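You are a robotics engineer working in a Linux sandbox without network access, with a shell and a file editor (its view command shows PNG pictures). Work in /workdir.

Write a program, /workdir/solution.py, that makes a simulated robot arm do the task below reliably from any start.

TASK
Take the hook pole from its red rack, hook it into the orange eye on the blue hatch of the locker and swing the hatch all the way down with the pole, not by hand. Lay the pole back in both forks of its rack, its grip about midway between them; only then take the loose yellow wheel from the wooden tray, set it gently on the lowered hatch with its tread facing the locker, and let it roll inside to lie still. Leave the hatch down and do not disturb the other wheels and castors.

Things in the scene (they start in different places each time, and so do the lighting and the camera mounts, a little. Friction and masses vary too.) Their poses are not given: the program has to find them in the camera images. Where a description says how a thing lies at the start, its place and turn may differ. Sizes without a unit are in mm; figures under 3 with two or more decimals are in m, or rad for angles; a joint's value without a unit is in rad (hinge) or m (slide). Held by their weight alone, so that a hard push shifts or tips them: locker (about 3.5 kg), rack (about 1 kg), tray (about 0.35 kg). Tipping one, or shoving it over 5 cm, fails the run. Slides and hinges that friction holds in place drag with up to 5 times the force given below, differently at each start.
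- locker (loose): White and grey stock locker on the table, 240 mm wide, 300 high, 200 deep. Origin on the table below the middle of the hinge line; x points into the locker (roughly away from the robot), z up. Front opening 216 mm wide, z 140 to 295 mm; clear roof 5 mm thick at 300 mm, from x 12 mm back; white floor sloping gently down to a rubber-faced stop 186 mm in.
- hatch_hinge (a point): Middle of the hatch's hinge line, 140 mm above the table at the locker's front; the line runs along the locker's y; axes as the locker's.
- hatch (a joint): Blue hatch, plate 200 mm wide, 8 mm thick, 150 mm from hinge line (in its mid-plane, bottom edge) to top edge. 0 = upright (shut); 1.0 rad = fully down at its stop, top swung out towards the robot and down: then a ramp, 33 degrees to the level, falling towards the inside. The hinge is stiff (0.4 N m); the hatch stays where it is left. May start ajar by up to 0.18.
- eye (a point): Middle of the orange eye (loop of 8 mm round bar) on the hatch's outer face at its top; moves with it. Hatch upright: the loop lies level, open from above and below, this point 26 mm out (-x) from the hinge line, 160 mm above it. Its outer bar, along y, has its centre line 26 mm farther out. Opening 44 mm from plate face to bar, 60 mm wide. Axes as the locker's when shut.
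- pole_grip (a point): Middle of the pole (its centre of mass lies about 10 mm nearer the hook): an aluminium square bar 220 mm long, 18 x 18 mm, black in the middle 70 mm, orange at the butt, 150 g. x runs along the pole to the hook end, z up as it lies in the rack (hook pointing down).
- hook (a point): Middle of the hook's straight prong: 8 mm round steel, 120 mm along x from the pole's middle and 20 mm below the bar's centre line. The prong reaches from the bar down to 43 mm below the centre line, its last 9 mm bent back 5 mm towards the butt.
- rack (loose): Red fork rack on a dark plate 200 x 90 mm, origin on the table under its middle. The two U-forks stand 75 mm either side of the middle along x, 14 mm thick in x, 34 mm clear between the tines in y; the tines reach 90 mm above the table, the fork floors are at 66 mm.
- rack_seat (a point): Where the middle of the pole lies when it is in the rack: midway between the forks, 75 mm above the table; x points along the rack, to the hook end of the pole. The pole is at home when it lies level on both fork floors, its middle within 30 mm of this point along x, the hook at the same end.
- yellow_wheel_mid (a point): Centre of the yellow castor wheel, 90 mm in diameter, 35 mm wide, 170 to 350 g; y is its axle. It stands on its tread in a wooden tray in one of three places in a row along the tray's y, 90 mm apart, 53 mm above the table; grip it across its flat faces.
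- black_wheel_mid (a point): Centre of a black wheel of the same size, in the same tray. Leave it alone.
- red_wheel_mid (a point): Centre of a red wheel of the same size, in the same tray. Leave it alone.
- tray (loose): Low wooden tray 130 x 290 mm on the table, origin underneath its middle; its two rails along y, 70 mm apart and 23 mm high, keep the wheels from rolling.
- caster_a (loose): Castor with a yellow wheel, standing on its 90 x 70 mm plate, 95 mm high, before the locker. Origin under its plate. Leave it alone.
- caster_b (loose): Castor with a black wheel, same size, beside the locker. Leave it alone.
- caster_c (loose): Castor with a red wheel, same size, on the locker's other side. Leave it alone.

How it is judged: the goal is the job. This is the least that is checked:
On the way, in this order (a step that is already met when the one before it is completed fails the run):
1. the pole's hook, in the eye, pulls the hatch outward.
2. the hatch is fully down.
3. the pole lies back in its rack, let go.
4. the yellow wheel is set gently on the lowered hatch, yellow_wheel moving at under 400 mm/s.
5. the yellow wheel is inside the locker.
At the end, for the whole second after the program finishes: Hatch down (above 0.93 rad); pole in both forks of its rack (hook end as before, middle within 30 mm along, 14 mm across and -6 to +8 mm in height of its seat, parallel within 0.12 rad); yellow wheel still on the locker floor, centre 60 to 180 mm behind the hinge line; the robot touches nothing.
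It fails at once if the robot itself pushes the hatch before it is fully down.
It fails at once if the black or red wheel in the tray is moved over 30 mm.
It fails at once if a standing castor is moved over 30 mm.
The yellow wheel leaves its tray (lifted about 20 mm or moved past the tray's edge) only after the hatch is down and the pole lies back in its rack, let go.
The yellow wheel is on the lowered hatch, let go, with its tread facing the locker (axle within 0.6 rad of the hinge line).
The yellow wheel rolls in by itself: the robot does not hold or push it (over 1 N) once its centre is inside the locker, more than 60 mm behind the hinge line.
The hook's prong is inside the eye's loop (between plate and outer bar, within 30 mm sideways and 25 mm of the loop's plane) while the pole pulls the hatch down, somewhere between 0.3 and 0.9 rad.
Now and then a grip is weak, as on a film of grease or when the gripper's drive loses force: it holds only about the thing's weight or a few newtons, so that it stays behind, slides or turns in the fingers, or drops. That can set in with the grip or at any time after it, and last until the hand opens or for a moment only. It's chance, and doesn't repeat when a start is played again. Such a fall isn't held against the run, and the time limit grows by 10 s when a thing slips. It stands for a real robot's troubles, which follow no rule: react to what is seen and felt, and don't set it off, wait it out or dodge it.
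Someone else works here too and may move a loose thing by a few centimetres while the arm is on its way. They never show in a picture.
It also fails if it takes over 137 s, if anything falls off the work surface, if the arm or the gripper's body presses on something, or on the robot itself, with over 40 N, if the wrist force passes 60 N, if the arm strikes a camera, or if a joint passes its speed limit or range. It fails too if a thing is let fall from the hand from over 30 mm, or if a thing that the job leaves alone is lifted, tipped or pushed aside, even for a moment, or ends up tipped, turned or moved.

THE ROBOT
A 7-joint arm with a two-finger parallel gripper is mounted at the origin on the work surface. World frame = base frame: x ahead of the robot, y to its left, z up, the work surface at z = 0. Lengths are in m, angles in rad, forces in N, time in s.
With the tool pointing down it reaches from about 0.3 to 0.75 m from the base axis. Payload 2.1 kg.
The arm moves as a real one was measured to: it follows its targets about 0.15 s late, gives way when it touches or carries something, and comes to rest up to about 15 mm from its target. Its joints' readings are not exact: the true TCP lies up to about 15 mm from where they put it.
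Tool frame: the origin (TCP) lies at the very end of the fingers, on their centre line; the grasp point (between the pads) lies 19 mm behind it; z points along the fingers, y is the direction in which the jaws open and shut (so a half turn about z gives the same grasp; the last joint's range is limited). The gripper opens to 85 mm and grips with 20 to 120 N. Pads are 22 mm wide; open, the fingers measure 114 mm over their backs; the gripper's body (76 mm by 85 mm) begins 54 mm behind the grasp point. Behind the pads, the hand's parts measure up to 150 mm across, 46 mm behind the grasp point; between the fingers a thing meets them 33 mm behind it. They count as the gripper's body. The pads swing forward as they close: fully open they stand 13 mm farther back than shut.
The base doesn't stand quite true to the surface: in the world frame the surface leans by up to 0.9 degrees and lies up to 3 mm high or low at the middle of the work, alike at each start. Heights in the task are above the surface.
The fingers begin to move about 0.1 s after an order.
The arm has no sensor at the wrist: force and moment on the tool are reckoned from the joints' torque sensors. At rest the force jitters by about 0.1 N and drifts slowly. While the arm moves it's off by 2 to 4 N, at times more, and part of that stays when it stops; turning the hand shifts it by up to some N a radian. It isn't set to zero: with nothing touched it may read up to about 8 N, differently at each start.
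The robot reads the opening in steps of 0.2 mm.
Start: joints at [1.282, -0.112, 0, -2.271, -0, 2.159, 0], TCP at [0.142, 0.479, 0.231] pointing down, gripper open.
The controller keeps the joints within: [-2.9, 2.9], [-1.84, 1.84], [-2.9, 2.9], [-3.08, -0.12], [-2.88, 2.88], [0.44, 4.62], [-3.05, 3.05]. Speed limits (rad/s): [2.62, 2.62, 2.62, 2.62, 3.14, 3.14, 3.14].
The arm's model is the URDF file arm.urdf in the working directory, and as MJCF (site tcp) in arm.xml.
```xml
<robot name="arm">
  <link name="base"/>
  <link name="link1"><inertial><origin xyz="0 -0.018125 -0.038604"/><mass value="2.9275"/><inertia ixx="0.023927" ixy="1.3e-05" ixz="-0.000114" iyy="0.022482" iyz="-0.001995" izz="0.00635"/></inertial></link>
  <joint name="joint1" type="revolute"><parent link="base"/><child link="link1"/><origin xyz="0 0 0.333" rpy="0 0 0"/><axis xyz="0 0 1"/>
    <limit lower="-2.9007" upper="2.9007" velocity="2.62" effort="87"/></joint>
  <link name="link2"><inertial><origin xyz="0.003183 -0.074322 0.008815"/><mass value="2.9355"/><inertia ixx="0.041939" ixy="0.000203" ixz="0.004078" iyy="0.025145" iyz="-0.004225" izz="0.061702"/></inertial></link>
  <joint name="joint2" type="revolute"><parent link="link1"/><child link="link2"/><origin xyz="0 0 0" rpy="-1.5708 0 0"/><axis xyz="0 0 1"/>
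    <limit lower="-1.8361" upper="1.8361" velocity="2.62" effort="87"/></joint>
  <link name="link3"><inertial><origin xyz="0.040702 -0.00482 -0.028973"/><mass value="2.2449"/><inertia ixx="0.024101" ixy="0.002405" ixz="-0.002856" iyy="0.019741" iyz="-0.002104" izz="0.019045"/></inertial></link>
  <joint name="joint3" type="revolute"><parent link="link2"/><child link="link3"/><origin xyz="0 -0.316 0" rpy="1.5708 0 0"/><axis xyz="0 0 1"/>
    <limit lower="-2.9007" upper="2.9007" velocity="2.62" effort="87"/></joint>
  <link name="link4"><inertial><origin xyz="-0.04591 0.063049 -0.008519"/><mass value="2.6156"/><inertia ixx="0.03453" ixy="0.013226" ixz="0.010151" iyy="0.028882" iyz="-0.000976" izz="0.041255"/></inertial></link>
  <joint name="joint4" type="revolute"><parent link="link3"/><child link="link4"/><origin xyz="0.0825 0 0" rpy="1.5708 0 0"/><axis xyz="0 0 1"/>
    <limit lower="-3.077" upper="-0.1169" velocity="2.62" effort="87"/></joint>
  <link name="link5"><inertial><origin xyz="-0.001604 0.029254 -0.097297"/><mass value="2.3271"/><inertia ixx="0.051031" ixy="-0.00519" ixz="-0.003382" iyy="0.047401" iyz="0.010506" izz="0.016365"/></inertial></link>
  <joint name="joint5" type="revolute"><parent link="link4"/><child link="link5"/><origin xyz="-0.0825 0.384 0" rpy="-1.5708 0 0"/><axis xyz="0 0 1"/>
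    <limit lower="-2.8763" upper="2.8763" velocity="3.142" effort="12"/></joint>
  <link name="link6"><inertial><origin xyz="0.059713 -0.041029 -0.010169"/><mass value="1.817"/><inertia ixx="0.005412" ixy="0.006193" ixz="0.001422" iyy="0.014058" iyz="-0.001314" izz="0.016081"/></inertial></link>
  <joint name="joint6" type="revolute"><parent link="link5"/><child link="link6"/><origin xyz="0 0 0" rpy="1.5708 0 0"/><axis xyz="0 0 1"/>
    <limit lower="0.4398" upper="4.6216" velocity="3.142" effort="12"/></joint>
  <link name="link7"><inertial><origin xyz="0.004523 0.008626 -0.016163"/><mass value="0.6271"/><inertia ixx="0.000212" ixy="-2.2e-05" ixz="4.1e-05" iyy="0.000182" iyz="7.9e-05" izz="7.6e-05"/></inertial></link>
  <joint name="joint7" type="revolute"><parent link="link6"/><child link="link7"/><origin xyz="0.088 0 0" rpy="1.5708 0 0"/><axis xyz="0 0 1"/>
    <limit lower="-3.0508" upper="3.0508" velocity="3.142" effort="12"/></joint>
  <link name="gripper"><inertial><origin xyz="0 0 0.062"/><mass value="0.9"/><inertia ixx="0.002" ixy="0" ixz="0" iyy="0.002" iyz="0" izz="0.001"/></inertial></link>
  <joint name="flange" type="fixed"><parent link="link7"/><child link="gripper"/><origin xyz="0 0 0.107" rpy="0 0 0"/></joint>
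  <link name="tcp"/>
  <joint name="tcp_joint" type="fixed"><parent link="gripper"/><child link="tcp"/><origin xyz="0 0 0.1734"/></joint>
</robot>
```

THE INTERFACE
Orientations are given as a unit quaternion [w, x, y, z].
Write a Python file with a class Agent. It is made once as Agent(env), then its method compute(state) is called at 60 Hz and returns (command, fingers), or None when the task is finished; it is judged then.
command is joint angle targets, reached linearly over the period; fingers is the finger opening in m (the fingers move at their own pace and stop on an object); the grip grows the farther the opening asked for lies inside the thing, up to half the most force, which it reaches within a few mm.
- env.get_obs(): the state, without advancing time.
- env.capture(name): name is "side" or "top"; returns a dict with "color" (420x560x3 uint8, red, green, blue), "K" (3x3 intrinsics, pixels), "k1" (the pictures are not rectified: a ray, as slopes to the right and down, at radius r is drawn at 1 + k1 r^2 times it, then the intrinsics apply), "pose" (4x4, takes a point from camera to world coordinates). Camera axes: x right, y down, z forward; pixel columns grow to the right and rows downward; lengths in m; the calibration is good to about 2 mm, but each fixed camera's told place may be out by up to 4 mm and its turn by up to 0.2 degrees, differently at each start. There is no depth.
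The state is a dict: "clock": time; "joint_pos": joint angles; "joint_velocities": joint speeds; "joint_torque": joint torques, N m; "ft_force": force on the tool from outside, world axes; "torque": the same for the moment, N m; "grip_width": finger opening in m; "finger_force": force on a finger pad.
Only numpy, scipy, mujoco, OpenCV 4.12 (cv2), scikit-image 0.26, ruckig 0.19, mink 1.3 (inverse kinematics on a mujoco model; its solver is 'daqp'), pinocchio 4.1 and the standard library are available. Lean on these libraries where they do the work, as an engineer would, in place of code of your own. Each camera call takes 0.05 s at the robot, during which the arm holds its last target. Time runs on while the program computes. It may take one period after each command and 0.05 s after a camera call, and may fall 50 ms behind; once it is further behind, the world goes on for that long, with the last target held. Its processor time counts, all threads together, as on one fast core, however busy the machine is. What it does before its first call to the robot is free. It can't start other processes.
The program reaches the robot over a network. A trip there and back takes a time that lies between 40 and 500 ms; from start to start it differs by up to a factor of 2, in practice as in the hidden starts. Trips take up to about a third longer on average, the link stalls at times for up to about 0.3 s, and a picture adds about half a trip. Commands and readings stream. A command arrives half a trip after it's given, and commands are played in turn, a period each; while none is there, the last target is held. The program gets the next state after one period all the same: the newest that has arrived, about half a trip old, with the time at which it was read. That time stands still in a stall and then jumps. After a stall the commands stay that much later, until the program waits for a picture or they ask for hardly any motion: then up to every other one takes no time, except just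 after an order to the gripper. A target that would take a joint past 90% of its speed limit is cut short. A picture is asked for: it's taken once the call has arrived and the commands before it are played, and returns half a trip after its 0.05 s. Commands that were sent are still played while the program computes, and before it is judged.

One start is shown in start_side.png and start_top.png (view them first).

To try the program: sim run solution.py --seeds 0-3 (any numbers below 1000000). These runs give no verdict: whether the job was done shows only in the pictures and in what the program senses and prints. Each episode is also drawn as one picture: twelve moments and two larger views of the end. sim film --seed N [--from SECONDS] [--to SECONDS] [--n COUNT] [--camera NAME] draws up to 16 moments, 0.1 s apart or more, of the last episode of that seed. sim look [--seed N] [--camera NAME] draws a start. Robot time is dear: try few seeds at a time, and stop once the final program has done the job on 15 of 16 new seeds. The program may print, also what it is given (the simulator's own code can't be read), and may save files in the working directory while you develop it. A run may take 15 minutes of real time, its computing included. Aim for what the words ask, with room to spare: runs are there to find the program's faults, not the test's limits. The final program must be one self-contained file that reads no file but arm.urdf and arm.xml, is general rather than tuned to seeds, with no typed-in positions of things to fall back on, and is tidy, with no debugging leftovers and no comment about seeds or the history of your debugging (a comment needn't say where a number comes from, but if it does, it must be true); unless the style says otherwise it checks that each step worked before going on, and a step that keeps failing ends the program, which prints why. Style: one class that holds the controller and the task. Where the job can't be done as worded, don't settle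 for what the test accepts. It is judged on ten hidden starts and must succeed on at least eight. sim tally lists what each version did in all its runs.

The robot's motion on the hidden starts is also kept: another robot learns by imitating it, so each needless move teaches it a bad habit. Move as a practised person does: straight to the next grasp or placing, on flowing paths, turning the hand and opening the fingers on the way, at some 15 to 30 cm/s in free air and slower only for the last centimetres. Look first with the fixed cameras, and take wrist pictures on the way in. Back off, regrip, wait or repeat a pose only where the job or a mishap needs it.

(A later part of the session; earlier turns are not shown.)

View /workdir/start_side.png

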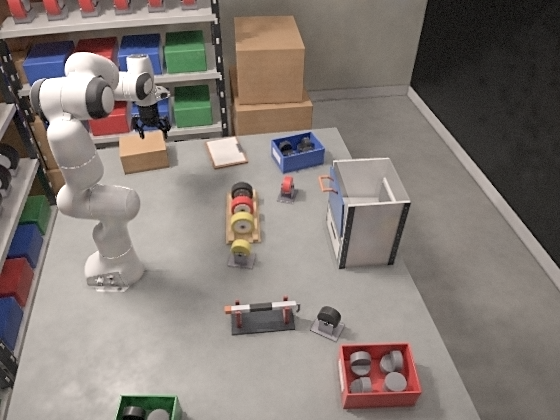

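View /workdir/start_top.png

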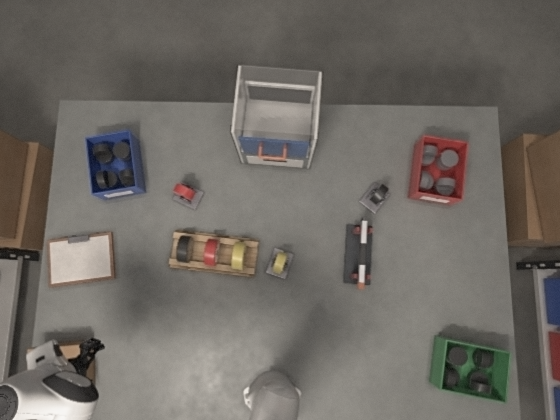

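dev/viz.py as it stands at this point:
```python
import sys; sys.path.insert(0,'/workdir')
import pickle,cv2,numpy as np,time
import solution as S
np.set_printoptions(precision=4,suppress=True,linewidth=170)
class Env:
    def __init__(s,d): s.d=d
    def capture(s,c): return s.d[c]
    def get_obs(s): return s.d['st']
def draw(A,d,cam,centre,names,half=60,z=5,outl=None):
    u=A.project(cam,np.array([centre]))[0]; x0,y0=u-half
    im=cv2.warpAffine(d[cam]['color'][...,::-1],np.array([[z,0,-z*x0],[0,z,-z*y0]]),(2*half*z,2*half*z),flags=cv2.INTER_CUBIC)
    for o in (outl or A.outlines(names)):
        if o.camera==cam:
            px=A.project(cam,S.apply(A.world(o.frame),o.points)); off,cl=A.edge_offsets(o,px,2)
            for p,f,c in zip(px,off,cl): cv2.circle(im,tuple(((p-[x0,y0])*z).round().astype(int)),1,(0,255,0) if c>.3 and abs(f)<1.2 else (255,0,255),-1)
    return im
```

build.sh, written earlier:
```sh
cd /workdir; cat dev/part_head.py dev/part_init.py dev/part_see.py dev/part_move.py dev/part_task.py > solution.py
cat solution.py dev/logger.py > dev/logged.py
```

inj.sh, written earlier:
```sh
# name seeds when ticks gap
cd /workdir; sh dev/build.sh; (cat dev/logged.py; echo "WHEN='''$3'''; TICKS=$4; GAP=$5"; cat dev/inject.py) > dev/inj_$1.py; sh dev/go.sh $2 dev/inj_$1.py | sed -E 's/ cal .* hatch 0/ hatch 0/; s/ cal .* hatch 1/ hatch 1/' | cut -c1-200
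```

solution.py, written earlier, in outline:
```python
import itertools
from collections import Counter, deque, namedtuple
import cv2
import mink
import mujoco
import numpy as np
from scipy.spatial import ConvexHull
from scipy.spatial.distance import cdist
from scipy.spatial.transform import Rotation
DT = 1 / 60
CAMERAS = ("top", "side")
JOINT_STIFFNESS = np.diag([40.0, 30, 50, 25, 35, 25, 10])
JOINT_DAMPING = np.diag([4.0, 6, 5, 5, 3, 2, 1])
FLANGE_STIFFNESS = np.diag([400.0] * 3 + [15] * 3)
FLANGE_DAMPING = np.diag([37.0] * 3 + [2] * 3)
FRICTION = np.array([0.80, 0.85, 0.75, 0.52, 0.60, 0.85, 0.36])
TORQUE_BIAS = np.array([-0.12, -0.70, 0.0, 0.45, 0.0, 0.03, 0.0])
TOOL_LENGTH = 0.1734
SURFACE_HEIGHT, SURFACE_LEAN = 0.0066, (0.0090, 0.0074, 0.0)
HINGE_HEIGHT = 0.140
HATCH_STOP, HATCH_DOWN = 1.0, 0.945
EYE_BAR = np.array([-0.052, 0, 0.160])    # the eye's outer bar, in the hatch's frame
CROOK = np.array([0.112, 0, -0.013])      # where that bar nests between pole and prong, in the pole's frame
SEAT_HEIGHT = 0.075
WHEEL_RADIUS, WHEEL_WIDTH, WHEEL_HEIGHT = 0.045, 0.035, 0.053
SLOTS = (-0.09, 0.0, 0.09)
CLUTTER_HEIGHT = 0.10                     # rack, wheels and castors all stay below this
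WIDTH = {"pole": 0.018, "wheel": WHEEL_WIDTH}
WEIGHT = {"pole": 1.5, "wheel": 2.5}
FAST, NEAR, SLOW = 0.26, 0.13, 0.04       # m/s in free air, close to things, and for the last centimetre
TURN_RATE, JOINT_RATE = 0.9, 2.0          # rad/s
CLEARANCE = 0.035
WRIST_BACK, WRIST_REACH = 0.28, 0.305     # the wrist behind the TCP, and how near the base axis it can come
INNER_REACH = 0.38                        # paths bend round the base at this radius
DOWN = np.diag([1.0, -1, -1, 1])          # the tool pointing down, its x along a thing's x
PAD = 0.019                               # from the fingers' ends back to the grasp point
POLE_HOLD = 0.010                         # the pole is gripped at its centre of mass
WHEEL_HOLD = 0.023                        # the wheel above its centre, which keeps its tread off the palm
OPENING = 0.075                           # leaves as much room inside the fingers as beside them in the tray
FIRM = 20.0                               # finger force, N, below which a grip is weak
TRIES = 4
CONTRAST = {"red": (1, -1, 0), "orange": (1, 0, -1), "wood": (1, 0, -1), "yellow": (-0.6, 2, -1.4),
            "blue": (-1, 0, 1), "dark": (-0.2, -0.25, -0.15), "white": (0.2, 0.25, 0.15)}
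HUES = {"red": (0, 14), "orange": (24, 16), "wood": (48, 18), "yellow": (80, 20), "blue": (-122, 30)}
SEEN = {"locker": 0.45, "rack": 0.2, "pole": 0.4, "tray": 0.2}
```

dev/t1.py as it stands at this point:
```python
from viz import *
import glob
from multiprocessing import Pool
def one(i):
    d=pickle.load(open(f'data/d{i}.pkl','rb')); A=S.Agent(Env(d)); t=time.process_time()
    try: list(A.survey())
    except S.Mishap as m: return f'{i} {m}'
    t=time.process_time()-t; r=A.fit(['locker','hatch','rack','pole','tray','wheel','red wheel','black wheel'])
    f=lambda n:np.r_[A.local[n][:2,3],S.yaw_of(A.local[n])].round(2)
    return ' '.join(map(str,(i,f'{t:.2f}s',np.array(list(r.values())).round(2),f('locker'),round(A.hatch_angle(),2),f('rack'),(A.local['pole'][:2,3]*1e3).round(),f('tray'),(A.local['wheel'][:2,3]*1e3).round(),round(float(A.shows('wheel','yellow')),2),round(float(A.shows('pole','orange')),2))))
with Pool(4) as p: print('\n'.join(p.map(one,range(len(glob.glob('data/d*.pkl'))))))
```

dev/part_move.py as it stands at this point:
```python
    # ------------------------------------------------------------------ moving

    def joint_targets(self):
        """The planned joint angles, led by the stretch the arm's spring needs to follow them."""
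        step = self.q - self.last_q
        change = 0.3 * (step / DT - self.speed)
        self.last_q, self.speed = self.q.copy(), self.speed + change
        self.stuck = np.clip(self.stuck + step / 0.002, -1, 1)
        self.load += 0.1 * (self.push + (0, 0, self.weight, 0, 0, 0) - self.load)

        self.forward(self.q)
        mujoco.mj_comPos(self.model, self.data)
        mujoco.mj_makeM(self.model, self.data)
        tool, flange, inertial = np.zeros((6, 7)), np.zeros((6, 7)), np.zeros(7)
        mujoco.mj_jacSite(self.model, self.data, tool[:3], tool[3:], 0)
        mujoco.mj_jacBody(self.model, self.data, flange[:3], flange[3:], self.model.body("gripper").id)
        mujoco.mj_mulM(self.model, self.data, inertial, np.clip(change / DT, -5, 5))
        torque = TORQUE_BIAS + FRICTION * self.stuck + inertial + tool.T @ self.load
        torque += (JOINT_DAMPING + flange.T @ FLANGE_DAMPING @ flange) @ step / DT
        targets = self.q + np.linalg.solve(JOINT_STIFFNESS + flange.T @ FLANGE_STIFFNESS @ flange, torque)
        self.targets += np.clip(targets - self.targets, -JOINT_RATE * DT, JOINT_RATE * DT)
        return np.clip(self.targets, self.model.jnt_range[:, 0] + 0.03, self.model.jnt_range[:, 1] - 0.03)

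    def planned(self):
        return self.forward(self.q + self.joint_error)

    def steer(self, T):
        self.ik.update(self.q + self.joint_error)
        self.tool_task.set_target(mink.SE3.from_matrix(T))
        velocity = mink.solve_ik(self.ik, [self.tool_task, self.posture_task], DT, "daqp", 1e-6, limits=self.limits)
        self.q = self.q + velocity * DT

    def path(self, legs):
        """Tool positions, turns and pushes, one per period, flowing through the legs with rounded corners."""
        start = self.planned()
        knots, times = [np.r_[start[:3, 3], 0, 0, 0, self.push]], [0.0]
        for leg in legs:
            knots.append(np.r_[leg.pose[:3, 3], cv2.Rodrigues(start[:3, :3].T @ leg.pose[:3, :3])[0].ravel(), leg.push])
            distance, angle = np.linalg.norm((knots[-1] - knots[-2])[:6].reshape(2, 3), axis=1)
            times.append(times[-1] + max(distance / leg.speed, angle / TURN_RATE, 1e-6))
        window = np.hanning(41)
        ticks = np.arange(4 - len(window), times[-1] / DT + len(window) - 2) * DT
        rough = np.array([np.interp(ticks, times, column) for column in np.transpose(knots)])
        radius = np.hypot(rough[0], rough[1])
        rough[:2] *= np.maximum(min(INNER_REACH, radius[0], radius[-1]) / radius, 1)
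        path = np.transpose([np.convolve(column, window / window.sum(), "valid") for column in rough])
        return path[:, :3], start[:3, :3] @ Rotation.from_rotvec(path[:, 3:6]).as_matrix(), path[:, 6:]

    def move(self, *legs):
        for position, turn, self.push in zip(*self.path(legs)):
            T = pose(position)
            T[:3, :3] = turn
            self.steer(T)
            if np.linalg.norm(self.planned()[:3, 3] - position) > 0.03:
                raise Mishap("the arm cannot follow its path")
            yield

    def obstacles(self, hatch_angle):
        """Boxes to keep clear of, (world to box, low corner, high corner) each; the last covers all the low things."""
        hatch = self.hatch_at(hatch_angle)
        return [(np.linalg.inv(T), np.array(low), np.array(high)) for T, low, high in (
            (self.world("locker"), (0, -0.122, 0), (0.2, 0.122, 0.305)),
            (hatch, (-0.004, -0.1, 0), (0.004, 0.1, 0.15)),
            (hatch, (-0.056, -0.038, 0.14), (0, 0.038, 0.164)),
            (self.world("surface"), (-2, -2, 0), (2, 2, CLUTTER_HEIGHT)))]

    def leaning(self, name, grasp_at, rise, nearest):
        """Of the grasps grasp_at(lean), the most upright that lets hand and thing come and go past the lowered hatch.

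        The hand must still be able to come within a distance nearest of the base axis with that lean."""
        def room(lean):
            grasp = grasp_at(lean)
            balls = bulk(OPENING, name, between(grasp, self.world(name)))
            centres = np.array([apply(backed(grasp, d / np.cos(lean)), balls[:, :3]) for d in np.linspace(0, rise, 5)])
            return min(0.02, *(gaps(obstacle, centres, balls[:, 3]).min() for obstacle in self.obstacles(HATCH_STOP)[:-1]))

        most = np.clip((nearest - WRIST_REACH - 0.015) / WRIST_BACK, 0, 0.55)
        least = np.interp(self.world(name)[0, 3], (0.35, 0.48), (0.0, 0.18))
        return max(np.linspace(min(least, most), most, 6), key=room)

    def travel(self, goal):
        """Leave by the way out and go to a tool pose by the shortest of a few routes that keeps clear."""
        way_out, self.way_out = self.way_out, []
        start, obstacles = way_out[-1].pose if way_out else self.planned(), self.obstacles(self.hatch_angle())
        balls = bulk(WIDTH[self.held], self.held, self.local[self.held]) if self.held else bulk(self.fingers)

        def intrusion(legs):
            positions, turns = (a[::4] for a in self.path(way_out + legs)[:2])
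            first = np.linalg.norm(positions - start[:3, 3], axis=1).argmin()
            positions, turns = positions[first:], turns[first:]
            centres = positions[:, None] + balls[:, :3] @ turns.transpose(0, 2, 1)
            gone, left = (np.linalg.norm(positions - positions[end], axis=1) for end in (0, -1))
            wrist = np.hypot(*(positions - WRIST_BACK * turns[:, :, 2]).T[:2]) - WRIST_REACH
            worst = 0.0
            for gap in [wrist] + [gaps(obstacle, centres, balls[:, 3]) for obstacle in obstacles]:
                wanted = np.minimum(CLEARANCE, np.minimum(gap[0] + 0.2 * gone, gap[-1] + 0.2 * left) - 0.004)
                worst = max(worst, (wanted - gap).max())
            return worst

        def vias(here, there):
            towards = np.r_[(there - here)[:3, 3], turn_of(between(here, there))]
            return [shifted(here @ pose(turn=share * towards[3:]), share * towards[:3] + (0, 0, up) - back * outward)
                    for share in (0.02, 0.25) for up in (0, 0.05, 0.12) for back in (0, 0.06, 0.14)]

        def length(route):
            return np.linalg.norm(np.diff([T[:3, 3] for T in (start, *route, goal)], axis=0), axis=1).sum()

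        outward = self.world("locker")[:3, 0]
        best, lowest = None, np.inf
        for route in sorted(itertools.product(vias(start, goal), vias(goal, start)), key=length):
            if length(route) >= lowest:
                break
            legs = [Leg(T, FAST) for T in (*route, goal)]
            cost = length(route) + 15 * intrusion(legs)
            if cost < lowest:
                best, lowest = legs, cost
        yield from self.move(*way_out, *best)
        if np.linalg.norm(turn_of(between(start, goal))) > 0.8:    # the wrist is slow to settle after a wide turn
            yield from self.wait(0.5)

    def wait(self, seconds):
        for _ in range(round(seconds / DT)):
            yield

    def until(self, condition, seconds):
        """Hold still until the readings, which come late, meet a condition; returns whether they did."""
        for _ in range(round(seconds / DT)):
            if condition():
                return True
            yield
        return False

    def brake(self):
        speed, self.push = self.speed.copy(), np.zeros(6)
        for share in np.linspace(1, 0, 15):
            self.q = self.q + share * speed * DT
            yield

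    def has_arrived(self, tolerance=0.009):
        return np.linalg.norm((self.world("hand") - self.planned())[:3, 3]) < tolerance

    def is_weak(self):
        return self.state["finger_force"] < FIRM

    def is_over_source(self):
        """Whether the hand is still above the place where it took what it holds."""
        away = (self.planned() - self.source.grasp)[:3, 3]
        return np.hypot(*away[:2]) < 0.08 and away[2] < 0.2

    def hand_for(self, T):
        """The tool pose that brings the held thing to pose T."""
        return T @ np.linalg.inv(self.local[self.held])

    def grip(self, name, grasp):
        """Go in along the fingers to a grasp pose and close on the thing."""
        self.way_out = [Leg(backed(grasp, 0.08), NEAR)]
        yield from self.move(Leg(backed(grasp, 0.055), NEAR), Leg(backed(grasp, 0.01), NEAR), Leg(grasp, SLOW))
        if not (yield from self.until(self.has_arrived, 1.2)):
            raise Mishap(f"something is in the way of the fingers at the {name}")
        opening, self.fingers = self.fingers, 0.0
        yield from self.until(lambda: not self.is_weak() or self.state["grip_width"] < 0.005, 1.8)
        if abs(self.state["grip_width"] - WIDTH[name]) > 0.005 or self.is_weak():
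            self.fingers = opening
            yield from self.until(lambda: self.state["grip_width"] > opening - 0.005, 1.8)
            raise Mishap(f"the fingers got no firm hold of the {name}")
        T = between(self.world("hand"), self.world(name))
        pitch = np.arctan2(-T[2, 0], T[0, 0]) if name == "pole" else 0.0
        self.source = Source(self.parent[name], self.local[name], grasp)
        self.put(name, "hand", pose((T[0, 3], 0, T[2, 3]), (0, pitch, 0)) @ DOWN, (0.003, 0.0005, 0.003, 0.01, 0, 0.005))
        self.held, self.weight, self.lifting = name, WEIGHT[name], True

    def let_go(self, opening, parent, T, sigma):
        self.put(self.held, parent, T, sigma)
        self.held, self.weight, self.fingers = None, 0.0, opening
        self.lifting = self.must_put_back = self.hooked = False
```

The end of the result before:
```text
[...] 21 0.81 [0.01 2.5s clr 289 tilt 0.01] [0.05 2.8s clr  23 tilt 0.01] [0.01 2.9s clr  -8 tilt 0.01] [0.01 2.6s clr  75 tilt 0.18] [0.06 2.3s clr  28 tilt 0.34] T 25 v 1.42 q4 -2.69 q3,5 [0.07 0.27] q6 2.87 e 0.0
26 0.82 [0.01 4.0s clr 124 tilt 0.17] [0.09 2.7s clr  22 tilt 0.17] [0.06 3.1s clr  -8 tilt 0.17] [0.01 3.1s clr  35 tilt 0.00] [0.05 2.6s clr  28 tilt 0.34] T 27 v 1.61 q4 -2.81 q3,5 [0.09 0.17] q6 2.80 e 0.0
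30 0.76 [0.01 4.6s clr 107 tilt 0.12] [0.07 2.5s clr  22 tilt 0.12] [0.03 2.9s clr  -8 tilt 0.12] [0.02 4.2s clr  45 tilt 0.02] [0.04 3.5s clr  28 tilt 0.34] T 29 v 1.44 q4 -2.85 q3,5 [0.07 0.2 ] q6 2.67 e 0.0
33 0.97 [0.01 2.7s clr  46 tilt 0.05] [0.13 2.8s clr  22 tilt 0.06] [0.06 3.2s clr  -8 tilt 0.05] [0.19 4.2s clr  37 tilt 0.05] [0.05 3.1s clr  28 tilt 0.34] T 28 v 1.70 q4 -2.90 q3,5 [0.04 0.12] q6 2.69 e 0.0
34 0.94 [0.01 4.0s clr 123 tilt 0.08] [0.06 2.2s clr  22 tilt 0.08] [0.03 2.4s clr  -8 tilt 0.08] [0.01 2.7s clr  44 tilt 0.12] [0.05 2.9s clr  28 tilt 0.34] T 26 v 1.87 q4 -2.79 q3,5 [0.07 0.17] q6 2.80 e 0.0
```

```bash
cd /workdir; cat > dev/t9.py <<'E'
from viz import *
from solution import *
for i in range(41):
    d=pickle.load(open(f'data/d{i}.pkl','rb')); A=S.Agent(Env(d)); list(A.survey())
    for name,rise in(('pole',.08),('wheel',.12),('red wheel',.12),('black wheel',.12)):
        W=A.world(name); out=[]
        for lean in(.18,.3,.45):
            if name=='pole': g=W@pose((.01,0,0),(0,-lean,0))@DOWN@pose((0,0,PAD))
            else: g=pose(W[:3,3],(0,0,(yaw_of(W)+np.pi/2)%np.pi-np.pi/2))@pose(turn=(0,-lean,0))@DOWN@pose((0,0,PAD-WHEEL_HOLD))
            b=bulk(OPENING,name.split()[-1],between(g,W)); c=np.array([apply(backed(g,x/np.cos(lean)),b[:,:3]) for x in np.linspace(0,rise,5)])
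            out.append(np.min([gaps(o,c,b[:,3]) for o in A.obstacles(1.)[:-1]],0)*1e3)
        if out[0].min()<15: print(i,name,W[:2,3].round(2),*[o.round().astype(int) for o in out])
E
OMP_NUM_THREADS=1 python dev/t9.py
```

```text
9 pole [ 0.52 -0.22] [ 10   8   0 -15  -8] [13 12  6 -4  4] [19 20 14 12 21]
17 wheel [0.52 0.1 ] [ 1 10  2 15  7] [16 20 17 21 16] [28 36 36 30 31]
17 red wheel [0.53 0.19] [ 8 36 43 36 43] [23 50 56 54 58] [46 73 74 77 72]
18 red wheel [0.51 0.1 ] [ 7 12 29 14  6] [20 28 37 23 22] [38 48 44 37 42]
19 wheel [0.57 0.19] [ 15  17   6 -13  -9] [ 4 20 15 -4  4] [-1 28 28 17 29]
```

```bash
cd /workdir; sed -i 's|/ WRIST_BACK, 0, 0.55)|/ WRIST_BACK, 0, MOST_LEAN)|' dev/part_move.py; sed -i 's|^PAD = |MOST_LEAN = 0.35                          # leaning back farther would line up the wrist'"'"'s axes\nPAD = |' dev/part_head.py; sh dev/build.sh; export OMP_NUM_THREADS=1; python dev/plan.py 9 17 19 | grep -v Done
sh dev/inj.sh carry 20-20 "self.held=='pole' and np.hypot(*(self.planned()-self.source.grasp)[:2,3])>0.11" 20 0.012
sh dev/inj.sh back 24-24 "self.held=='pole' and self.hatch_angle()>.9 and not self.hooked and abs(between(self.world('locker'),self.planned())[1,3])>.12" 20 0.012
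sh dev/inj.sh wheel 25-25 "self.held=='wheel' and (self.planned()-self.source.grasp)[2,3]>0.03" 20 0.012
sh dev/inj.sh weak 26-26 "self.held=='wheel' and (self.planned()-self.source.grasp)[2,3]>0.05" 200 -0.0003
```

```text
9 0.86 [0.40 4.1s clr 118 tilt 0.34] [0.06 2.2s clr  21 tilt 0.34] [0.05 2.5s clr  -8 tilt 0.34] [0.01 3.0s clr  21 tilt 0.06] [0.05 3.1s clr  28 tilt 0.34] T 27 v 1.94 q4 -2.94 q3,5 [0.24 0.33] q6 3.09 e 0.0
17 0.86 [0.01 4.5s clr 161 tilt 0.18] [0.06 2.9s clr  23 tilt 0.17] [0.02 3.1s clr  -8 tilt 0.18] [0.02 2.9s clr  28 tilt 0.35] [0.09 2.3s clr  12 tilt 0.34] T 27 v 2.00 q4 -2.85 q3,5 [0.3  0.84] q6 3.06 e 0.1
19 0.82 [0.01 4.1s clr 127 tilt 0.08] [0.05 2.6s clr  22 tilt 0.08] [0.02 2.9s clr  -8 tilt 0.08] [0.17 3.4s clr   9 tilt 0.35] [0.19 2.4s clr  18 tilt 0.34] T 27 v 1.63 q4 -2.86 q3,5 [0.24 0.43] q6 3.02 e 0.0
seed 20: ran (97.85 s, 2.57 s of it while the program computed)
  peaks (forces smoothed over 0.04 s; joint_speed as a share of its limit): {'wrist_N': 8.57, 'joint_speed': 0.75}; upsets: ['locker was moved 26 mm at 24.4 s']
  printed:
    L0 t=1.3 cpu=0.83 hatch 0.085 locker:0.97[686,-40,0,0,0,1] hatch:0.87 rack:0.73[397,-376,0,0,0,10] pole:0.95[-7,0,75,0,0,0] hook:0.59 tray:0.56[391,272,0,0,0,-10] wheel:0.78[0,0,53,0,0,1]
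    L1 t=7.9 cpu=0.06 hatch 0.085 hand:0.94
    L2 t=7.9 cpu=0.31 hatch 0.086 rack:0.77[398,-376,0,0,0,9] pole:0.88[-8,0,75,0,0,0] hook:0.68 hand:0.94
    INJECT 12.0 [0.44, -0.27, 0.23]
    13.2 s, reach_eye: the pole slipped out of the fingers
    L3 t=18.4 cpu=0.57 hatch 0.083 locker:0.98[686,-40,0,0,0,0] hatch:0.90 rack:0.70[398,-375,0,0,0,9] pole:0.06[-7,2,76,0,0,-3] hook:0.18 tray:0.57[392,272,0,0,0,-10] wheel:0.68[0,0,53,0,0,1] hand:0.
    L4 t=18.4 cpu=1.44 hatch 0.083 pole:0.97[448,-137,9,0,2,10]
    L5 t=18.4 cpu=1.48 hatch 0.084 pole:0.96[448,-137,9,0,2,10]
    L6 t=23.4 cpu=0.04 hatch 0.084 hand:0.93
    L7 t=23.4 cpu=0.14 hatch 0.084 pole:0.96[449,-135,9,0,2,10] hook:0.15 hand:0.92
    27.1 s, rack_pole: the pole slipped out of the fingers
    L8 t=30.0 cpu=0.07 hatch 0.084 hand:0.91
    L9 t=30.0 cpu=0.19 hatch 0.084 pole:0.96[450,-134,8,0,2,11] hook:0.35 hand:0.90
    L10 t=37.3 cpu=0.50 hatch 0.082 locker:0.97[666,-23,0,0,0,0] hatch:0.93 rack:0.90[398,-374,0,0,0,9] pole:0.83[-13,0,3,0,-14,0] hook:0.29 hand:0.73
    41.0 s, take_pole: the arm cannot follow its path
    L11 t=44.1 cpu=0.06 hatch 0.082 hand:0.95
    L12 t=44.1 cpu=0.51 hatch 0.082 rack:0.70[398,-374,0,0,0,9] pole:0.85[-2,7,75,0,1,1] hook:0.25 hand:0.93
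    48.3 s, rack_pole: the arm cannot follow its path
    L13 t=51.1 cpu=0.53 hatch 0.082 locker:0.97[666,-24,0,0,0,0] hatch:0.93 rack:0.94[398,-373,0,0,0,10] pole:0.75[-9,0,-20,0,-8,0] hook:0.43 hand:0.77
    54.8 s, take_pole: the arm cannot follow its path
    L14 t=57.8 cpu=0.05 hatch 0.082 hand:0.95
    L15 t=57.8 cpu=0.36 hatch 0.082 rack:0.74[399,-373,0,0,0,10] pole:0.85[0,7,75,0,1,0] hook:0.50 hand:0.96
    L16 t=64.4 cpu=0.30 hatch 0.082 locker:0.91[666,-24,0,0,0,0] hatch:0.81 pole:0.85[-9,0,-19,0,-6,0] hook:0.31 hand:0.95
    L17 t=68.7 cpu=0.26 hatch 1.006 locker:0.89[666,-24,0,0,0,0] hatch:0.72 pole:0.83[-9,0,-20,0,-5,0] hook:0.10 hand:0.83
    L18 t=73.9 cpu=0.65 hatch 0.994 locker:0.95[664,-25,0,0,0,1] hatch:0.85 rack:0.79[399,-372,0,0,0,10] pole:0.68[-9,0,-20,0,-5,0] hook:0.30 hand:0.94
    L19 t=81.3 cpu=0.67 hatch 0.999 locker:0.94[663,-24,0,0,0,1] hatch:0.90 rack:0.75[398,-372,0,0,0,10] pole:0.95[-1,1,75,0,2,0] hook:0.77 tray:0.56[391,273,0,0,0,-10] wheel:0.83[-1,-2,53,0,0,1] hand
    L20 t=87.9 cpu=0.13 hatch 0.999 locker:0.92[663,-25,0,0,0,1] hatch:0.76 wheel:1.00[3,0,5,0,0,0] hand:0.92
    Done: the hatch is down, the pole is in its rack and the wheel lies still in the locker.
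seed 20 drawn, picture: /workdir/pics/film_67_20.png
1 run
seed 24: ran (86.53 s, 3.23 s of it while the program computed)
  peaks (forces smoothed over 0.04 s; joint_speed as a share of its limit): {'wrist_N': 9.27, 'joint_speed': 0.4}; upsets: ['locker was moved 35 mm at 59.6 s']
  printed:
    L0 t=1.7 cpu=1.51 hatch 0.105 locker:0.94[658,-73,0,0,0,0] hatch:0.73 rack:0.68[404,262,0,0,0,12] pole:0.97[5,0,75,0,0,0] hook:0.95 tray:0.72[498,-321,0,0,0,15] wheel:0.67[1,89,53,0,0,0]
    L1 t=6.7 cpu=0.07 hatch 0.105 hand:0.88
    L2 t=6.7 cpu=0.44 hatch 0.106 rack:0.72[408,262,0,0,0,12] pole:0.98[5,0,75,0,0,0] hook:0.89 hand:0.87
    9.9 s, reach_eye: the grip on the pole has gone weak
    L3 t=14.7 cpu=0.04 hatch 0.106 hand:0.89
    L4 t=14.7 cpu=0.34 hatch 0.106 rack:0.75[408,262,0,0,0,12] pole:0.99[6,1,74,0,0,-1] hook:0.89 hand:0.89
    L5 t=21.7 cpu=0.33 hatch 0.111 locker:0.99[661,-71,0,0,0,0] hatch:0.65 pole:0.94[-7,0,-21,0,-8,0] hook:0.82 hand:0.70
    L6 t=26.0 cpu=0.40 hatch 0.976 locker:0.99[660,-72,0,0,0,1] hatch:0.69 pole:0.97[-8,0,-21,0,-4,0] hook:0.30 hand:0.92
    INJECT 28.1 [0.38, 0.05, 0.22]
    29.5 s, rack_pole: the pole slipped out of the fingers
    L7 t=34.6 cpu=0.61 hatch 0.980 locker:0.93[659,-73,0,0,0,1] hatch:0.86 rack:0.71[407,261,0,0,0,12] pole:0.08[8,-3,74,0,0,-3] hook:0.00 tray:0.53[500,-320,0,0,0,15] wheel:0.55[1,89,53,0,0,1] hand:0
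    L8 t=34.6 cpu=0.91 hatch 0.980 rack:0.69[408,261,0,0,0,12] pole:0.09[8,-3,74,0,0,-3] hook:0.00
    34.6 s, take_wheel: the pole is not at home in its rack
    L9 t=39.3 cpu=1.02 hatch 0.977 locker:0.94[659,-73,0,0,0,1] hatch:0.84 rack:0.79[408,261,0,0,0,12] pole:0.08[9,-4,74,0,0,-4] hook:0.00 tray:0.71[500,-320,0,0,0,15] wheel:0.59[1,89,53,0,0,1] hand:0
    L10 t=39.3 cpu=5.60 hatch 0.977 pole:0.90[347,150,10,0,1,23]
    L11 t=39.3 cpu=5.68 hatch 0.977 pole:0.91[347,150,10,0,1,23]
    L12 t=46.4 cpu=0.07 hatch 0.977 hand:0.77
    L13 t=46.4 cpu=0.18 hatch 0.977 pole:0.88[346,150,10,0,2,23] hook:0.32 hand:0.76
    L14 t=54.4 cpu=0.74 hatch 0.972 locker:0.94[658,-72,0,0,0,1] hatch:0.79 rack:0.88[407,261,0,0,0,11] pole:0.63[-7,0,4,0,3,0] hook:0.77 hand:0.95
    L15 t=62.4 cpu=0.76 hatch 0.975 locker:0.91[627,-87,0,0,0,1] hatch:0.87 rack:0.68[407,260,0,0,0,11] pole:1.00[-1,-9,75,0,0,0] hook:0.84 tray:0.59[500,-319,0,0,0,15] wheel:0.44[1,88,53,0,0,1] hand:
    65.7 s, roll_wheel: the grip on the wheel has gone weak
    L16 t=70.5 cpu=0.71 hatch 0.977 locker:0.91[627,-87,0,0,0,1] hatch:0.86 rack:0.73[407,260,0,0,0,11] pole:1.00[-1,-9,75,0,0,0] hook:0.84 tray:0.59[500,-319,0,0,0,16] wheel:0.43[3,88,52,0,0,1] hand:
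    L17 t=77.3 cpu=0.17 hatch 0.984 locker:0.98[627,-87,0,0,0,1] hatch:0.59 wheel:0.94[0,0,3,0,0,0] hand:0.82
    Done: the hatch is down, the pole is in its rack and the wheel lies still in the locker.
seed 24 drawn, picture: /workdir/pics/film_68_24.png
1 run
seed 25: ran (50.77 s, 1.48 s of it while the program computed)
  peaks (forces smoothed over 0.04 s; joint_speed as a share of its limit): {'wrist_N': 8.36, 'joint_speed': 0.35}
  printed:
    L0 t=1.0 cpu=0.99 hatch 0.001 locker:0.92[612,-100,0,0,0,-4] hatch:0.77 rack:0.75[361,322,0,0,0,-19] pole:0.86[-6,-1,75,0,0,0] hook:0.78 tray:0.73[371,-210,0,0,0,-303] wheel:0.67[1,0,53,0,0,0]
    L1 t=5.8 cpu=0.04 hatch 0.002 hand:0.88
    L2 t=5.8 cpu=0.28 hatch 0.002 rack:0.75[364,323,0,0,0,-20] pole:0.73[-7,-1,75,0,0,0] hook:0.83 hand:0.87
    L3 t=12.5 cpu=0.27 hatch 0.007 locker:0.89[613,-98,0,0,0,-4] hatch:0.75 pole:0.89[-8,0,-20,0,-1,0] hook:0.53 hand:0.86
    L4 t=16.9 cpu=0.23 hatch 0.981 locker:0.85[612,-100,0,0,0,-3] hatch:0.75 pole:0.81[-8,0,-22,0,2,0] hook:0.20 hand:0.87
    L5 t=22.1 cpu=0.44 hatch 0.975 locker:0.89[611,-100,0,0,0,-3] hatch:0.86 rack:0.87[363,322,0,0,0,-19] pole:0.68[-10,0,-19,0,0,0] hook:0.81 hand:0.85
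    L6 t=28.7 cpu=0.37 hatch 0.975 locker:0.88[610,-101,0,0,0,-3] hatch:0.84 rack:0.71[362,322,0,0,0,-19] pole:0.90[0,-1,74,0,1,-1] hook:0.80 tray:0.63[371,-210,0,0,0,-303] wheel:0.69[1,1,53,0,0,0] ha
    INJECT 31.8 [0.37, -0.21, 0.09]
    32.3 s, roll_wheel: the grip on the wheel has gone weak
    32.8 s, put_back: the wheel slipped out of the fingers
    L7 t=35.7 cpu=0.42 hatch 0.975 locker:0.88[610,-101,0,0,0,-3] hatch:0.85 rack:0.70[362,322,0,0,0,-19] pole:0.90[0,-1,74,0,2,0] hook:0.80 tray:0.62[372,-209,0,0,0,-303] wheel:0.72[3,7,54,0,0,0] han
    L8 t=41.6 cpu=0.12 hatch 0.968 locker:0.84[610,-101,0,0,0,-3] hatch:0.62 wheel:0.89[1,0,4,0,0,0] hand:0.75
    Done: the hatch is down, the pole is in its rack and the wheel lies still in the locker.
seed 25 drawn, picture: /workdir/pics/film_69_25.png
1 run
seed 26: ran (48.5 s, 1.32 s of it while the program computed)
  peaks (forces smoothed over 0.04 s; joint_speed as a share of its limit): {'wrist_N': 8.55, 'joint_speed': 0.33}
  printed:
    L0 t=1.6 cpu=1.76 hatch 0.150 locker:0.98[710,22,0,0,0,5] hatch:0.86 rack:0.77[495,-216,0,0,0,3] pole:0.98[-5,-1,75,0,0,0] hook:0.60 tray:0.73[449,369,0,0,0,16] wheel:0.72[0,89,53,0,0,1]
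    L1 t=8.2 cpu=0.07 hatch 0.151 hand:0.94
    L2 t=8.2 cpu=0.52 hatch 0.151 rack:0.71[498,-217,0,0,0,2] pole:0.98[-5,-1,75,0,0,0] hook:0.65 hand:0.94
    L3 t=14.9 cpu=0.31 hatch 0.152 locker:0.97[714,22,0,0,0,5] hatch:0.66 pole:0.77[-9,0,-20,0,-18,0] hook:0.81 hand:0.86
    L4 t=19.3 cpu=0.42 hatch 0.991 locker:0.94[713,21,0,0,0,5] hatch:0.71 pole:0.81[-9,0,-20,0,-15,0] hook:0.20 hand:0.84
    L5 t=24.2 cpu=0.72 hatch 0.994 locker:0.96[712,21,0,0,0,5] hatch:0.86 rack:0.77[499,-217,0,0,0,2] pole:0.93[-8,0,-20,0,-17,0] hook:0.43 hand:0.90
    L6 t=32.2 cpu=0.72 hatch 1.000 locker:0.96[711,22,0,0,0,5] hatch:0.86 rack:0.80[498,-216,0,0,0,3] pole:0.96[-1,1,75,0,1,0] hook:0.70 tray:0.74[452,369,0,0,0,16] wheel:0.66[0,88,53,0,0,0] hand:0.94
    INJECT 35.6 [0.43, 0.45, 0.12]
    L7 t=39.5 cpu=0.22 hatch 1.004 locker:0.96[711,22,0,0,0,5] hatch:0.73 wheel:1.00[1,0,6,0,0,0] hand:0.88
    Done: the hatch is down, the pole is in its rack and the wheel lies still in the locker.
seed 26 drawn, picture: /workdir/pics/film_70_26.png
1 run
```

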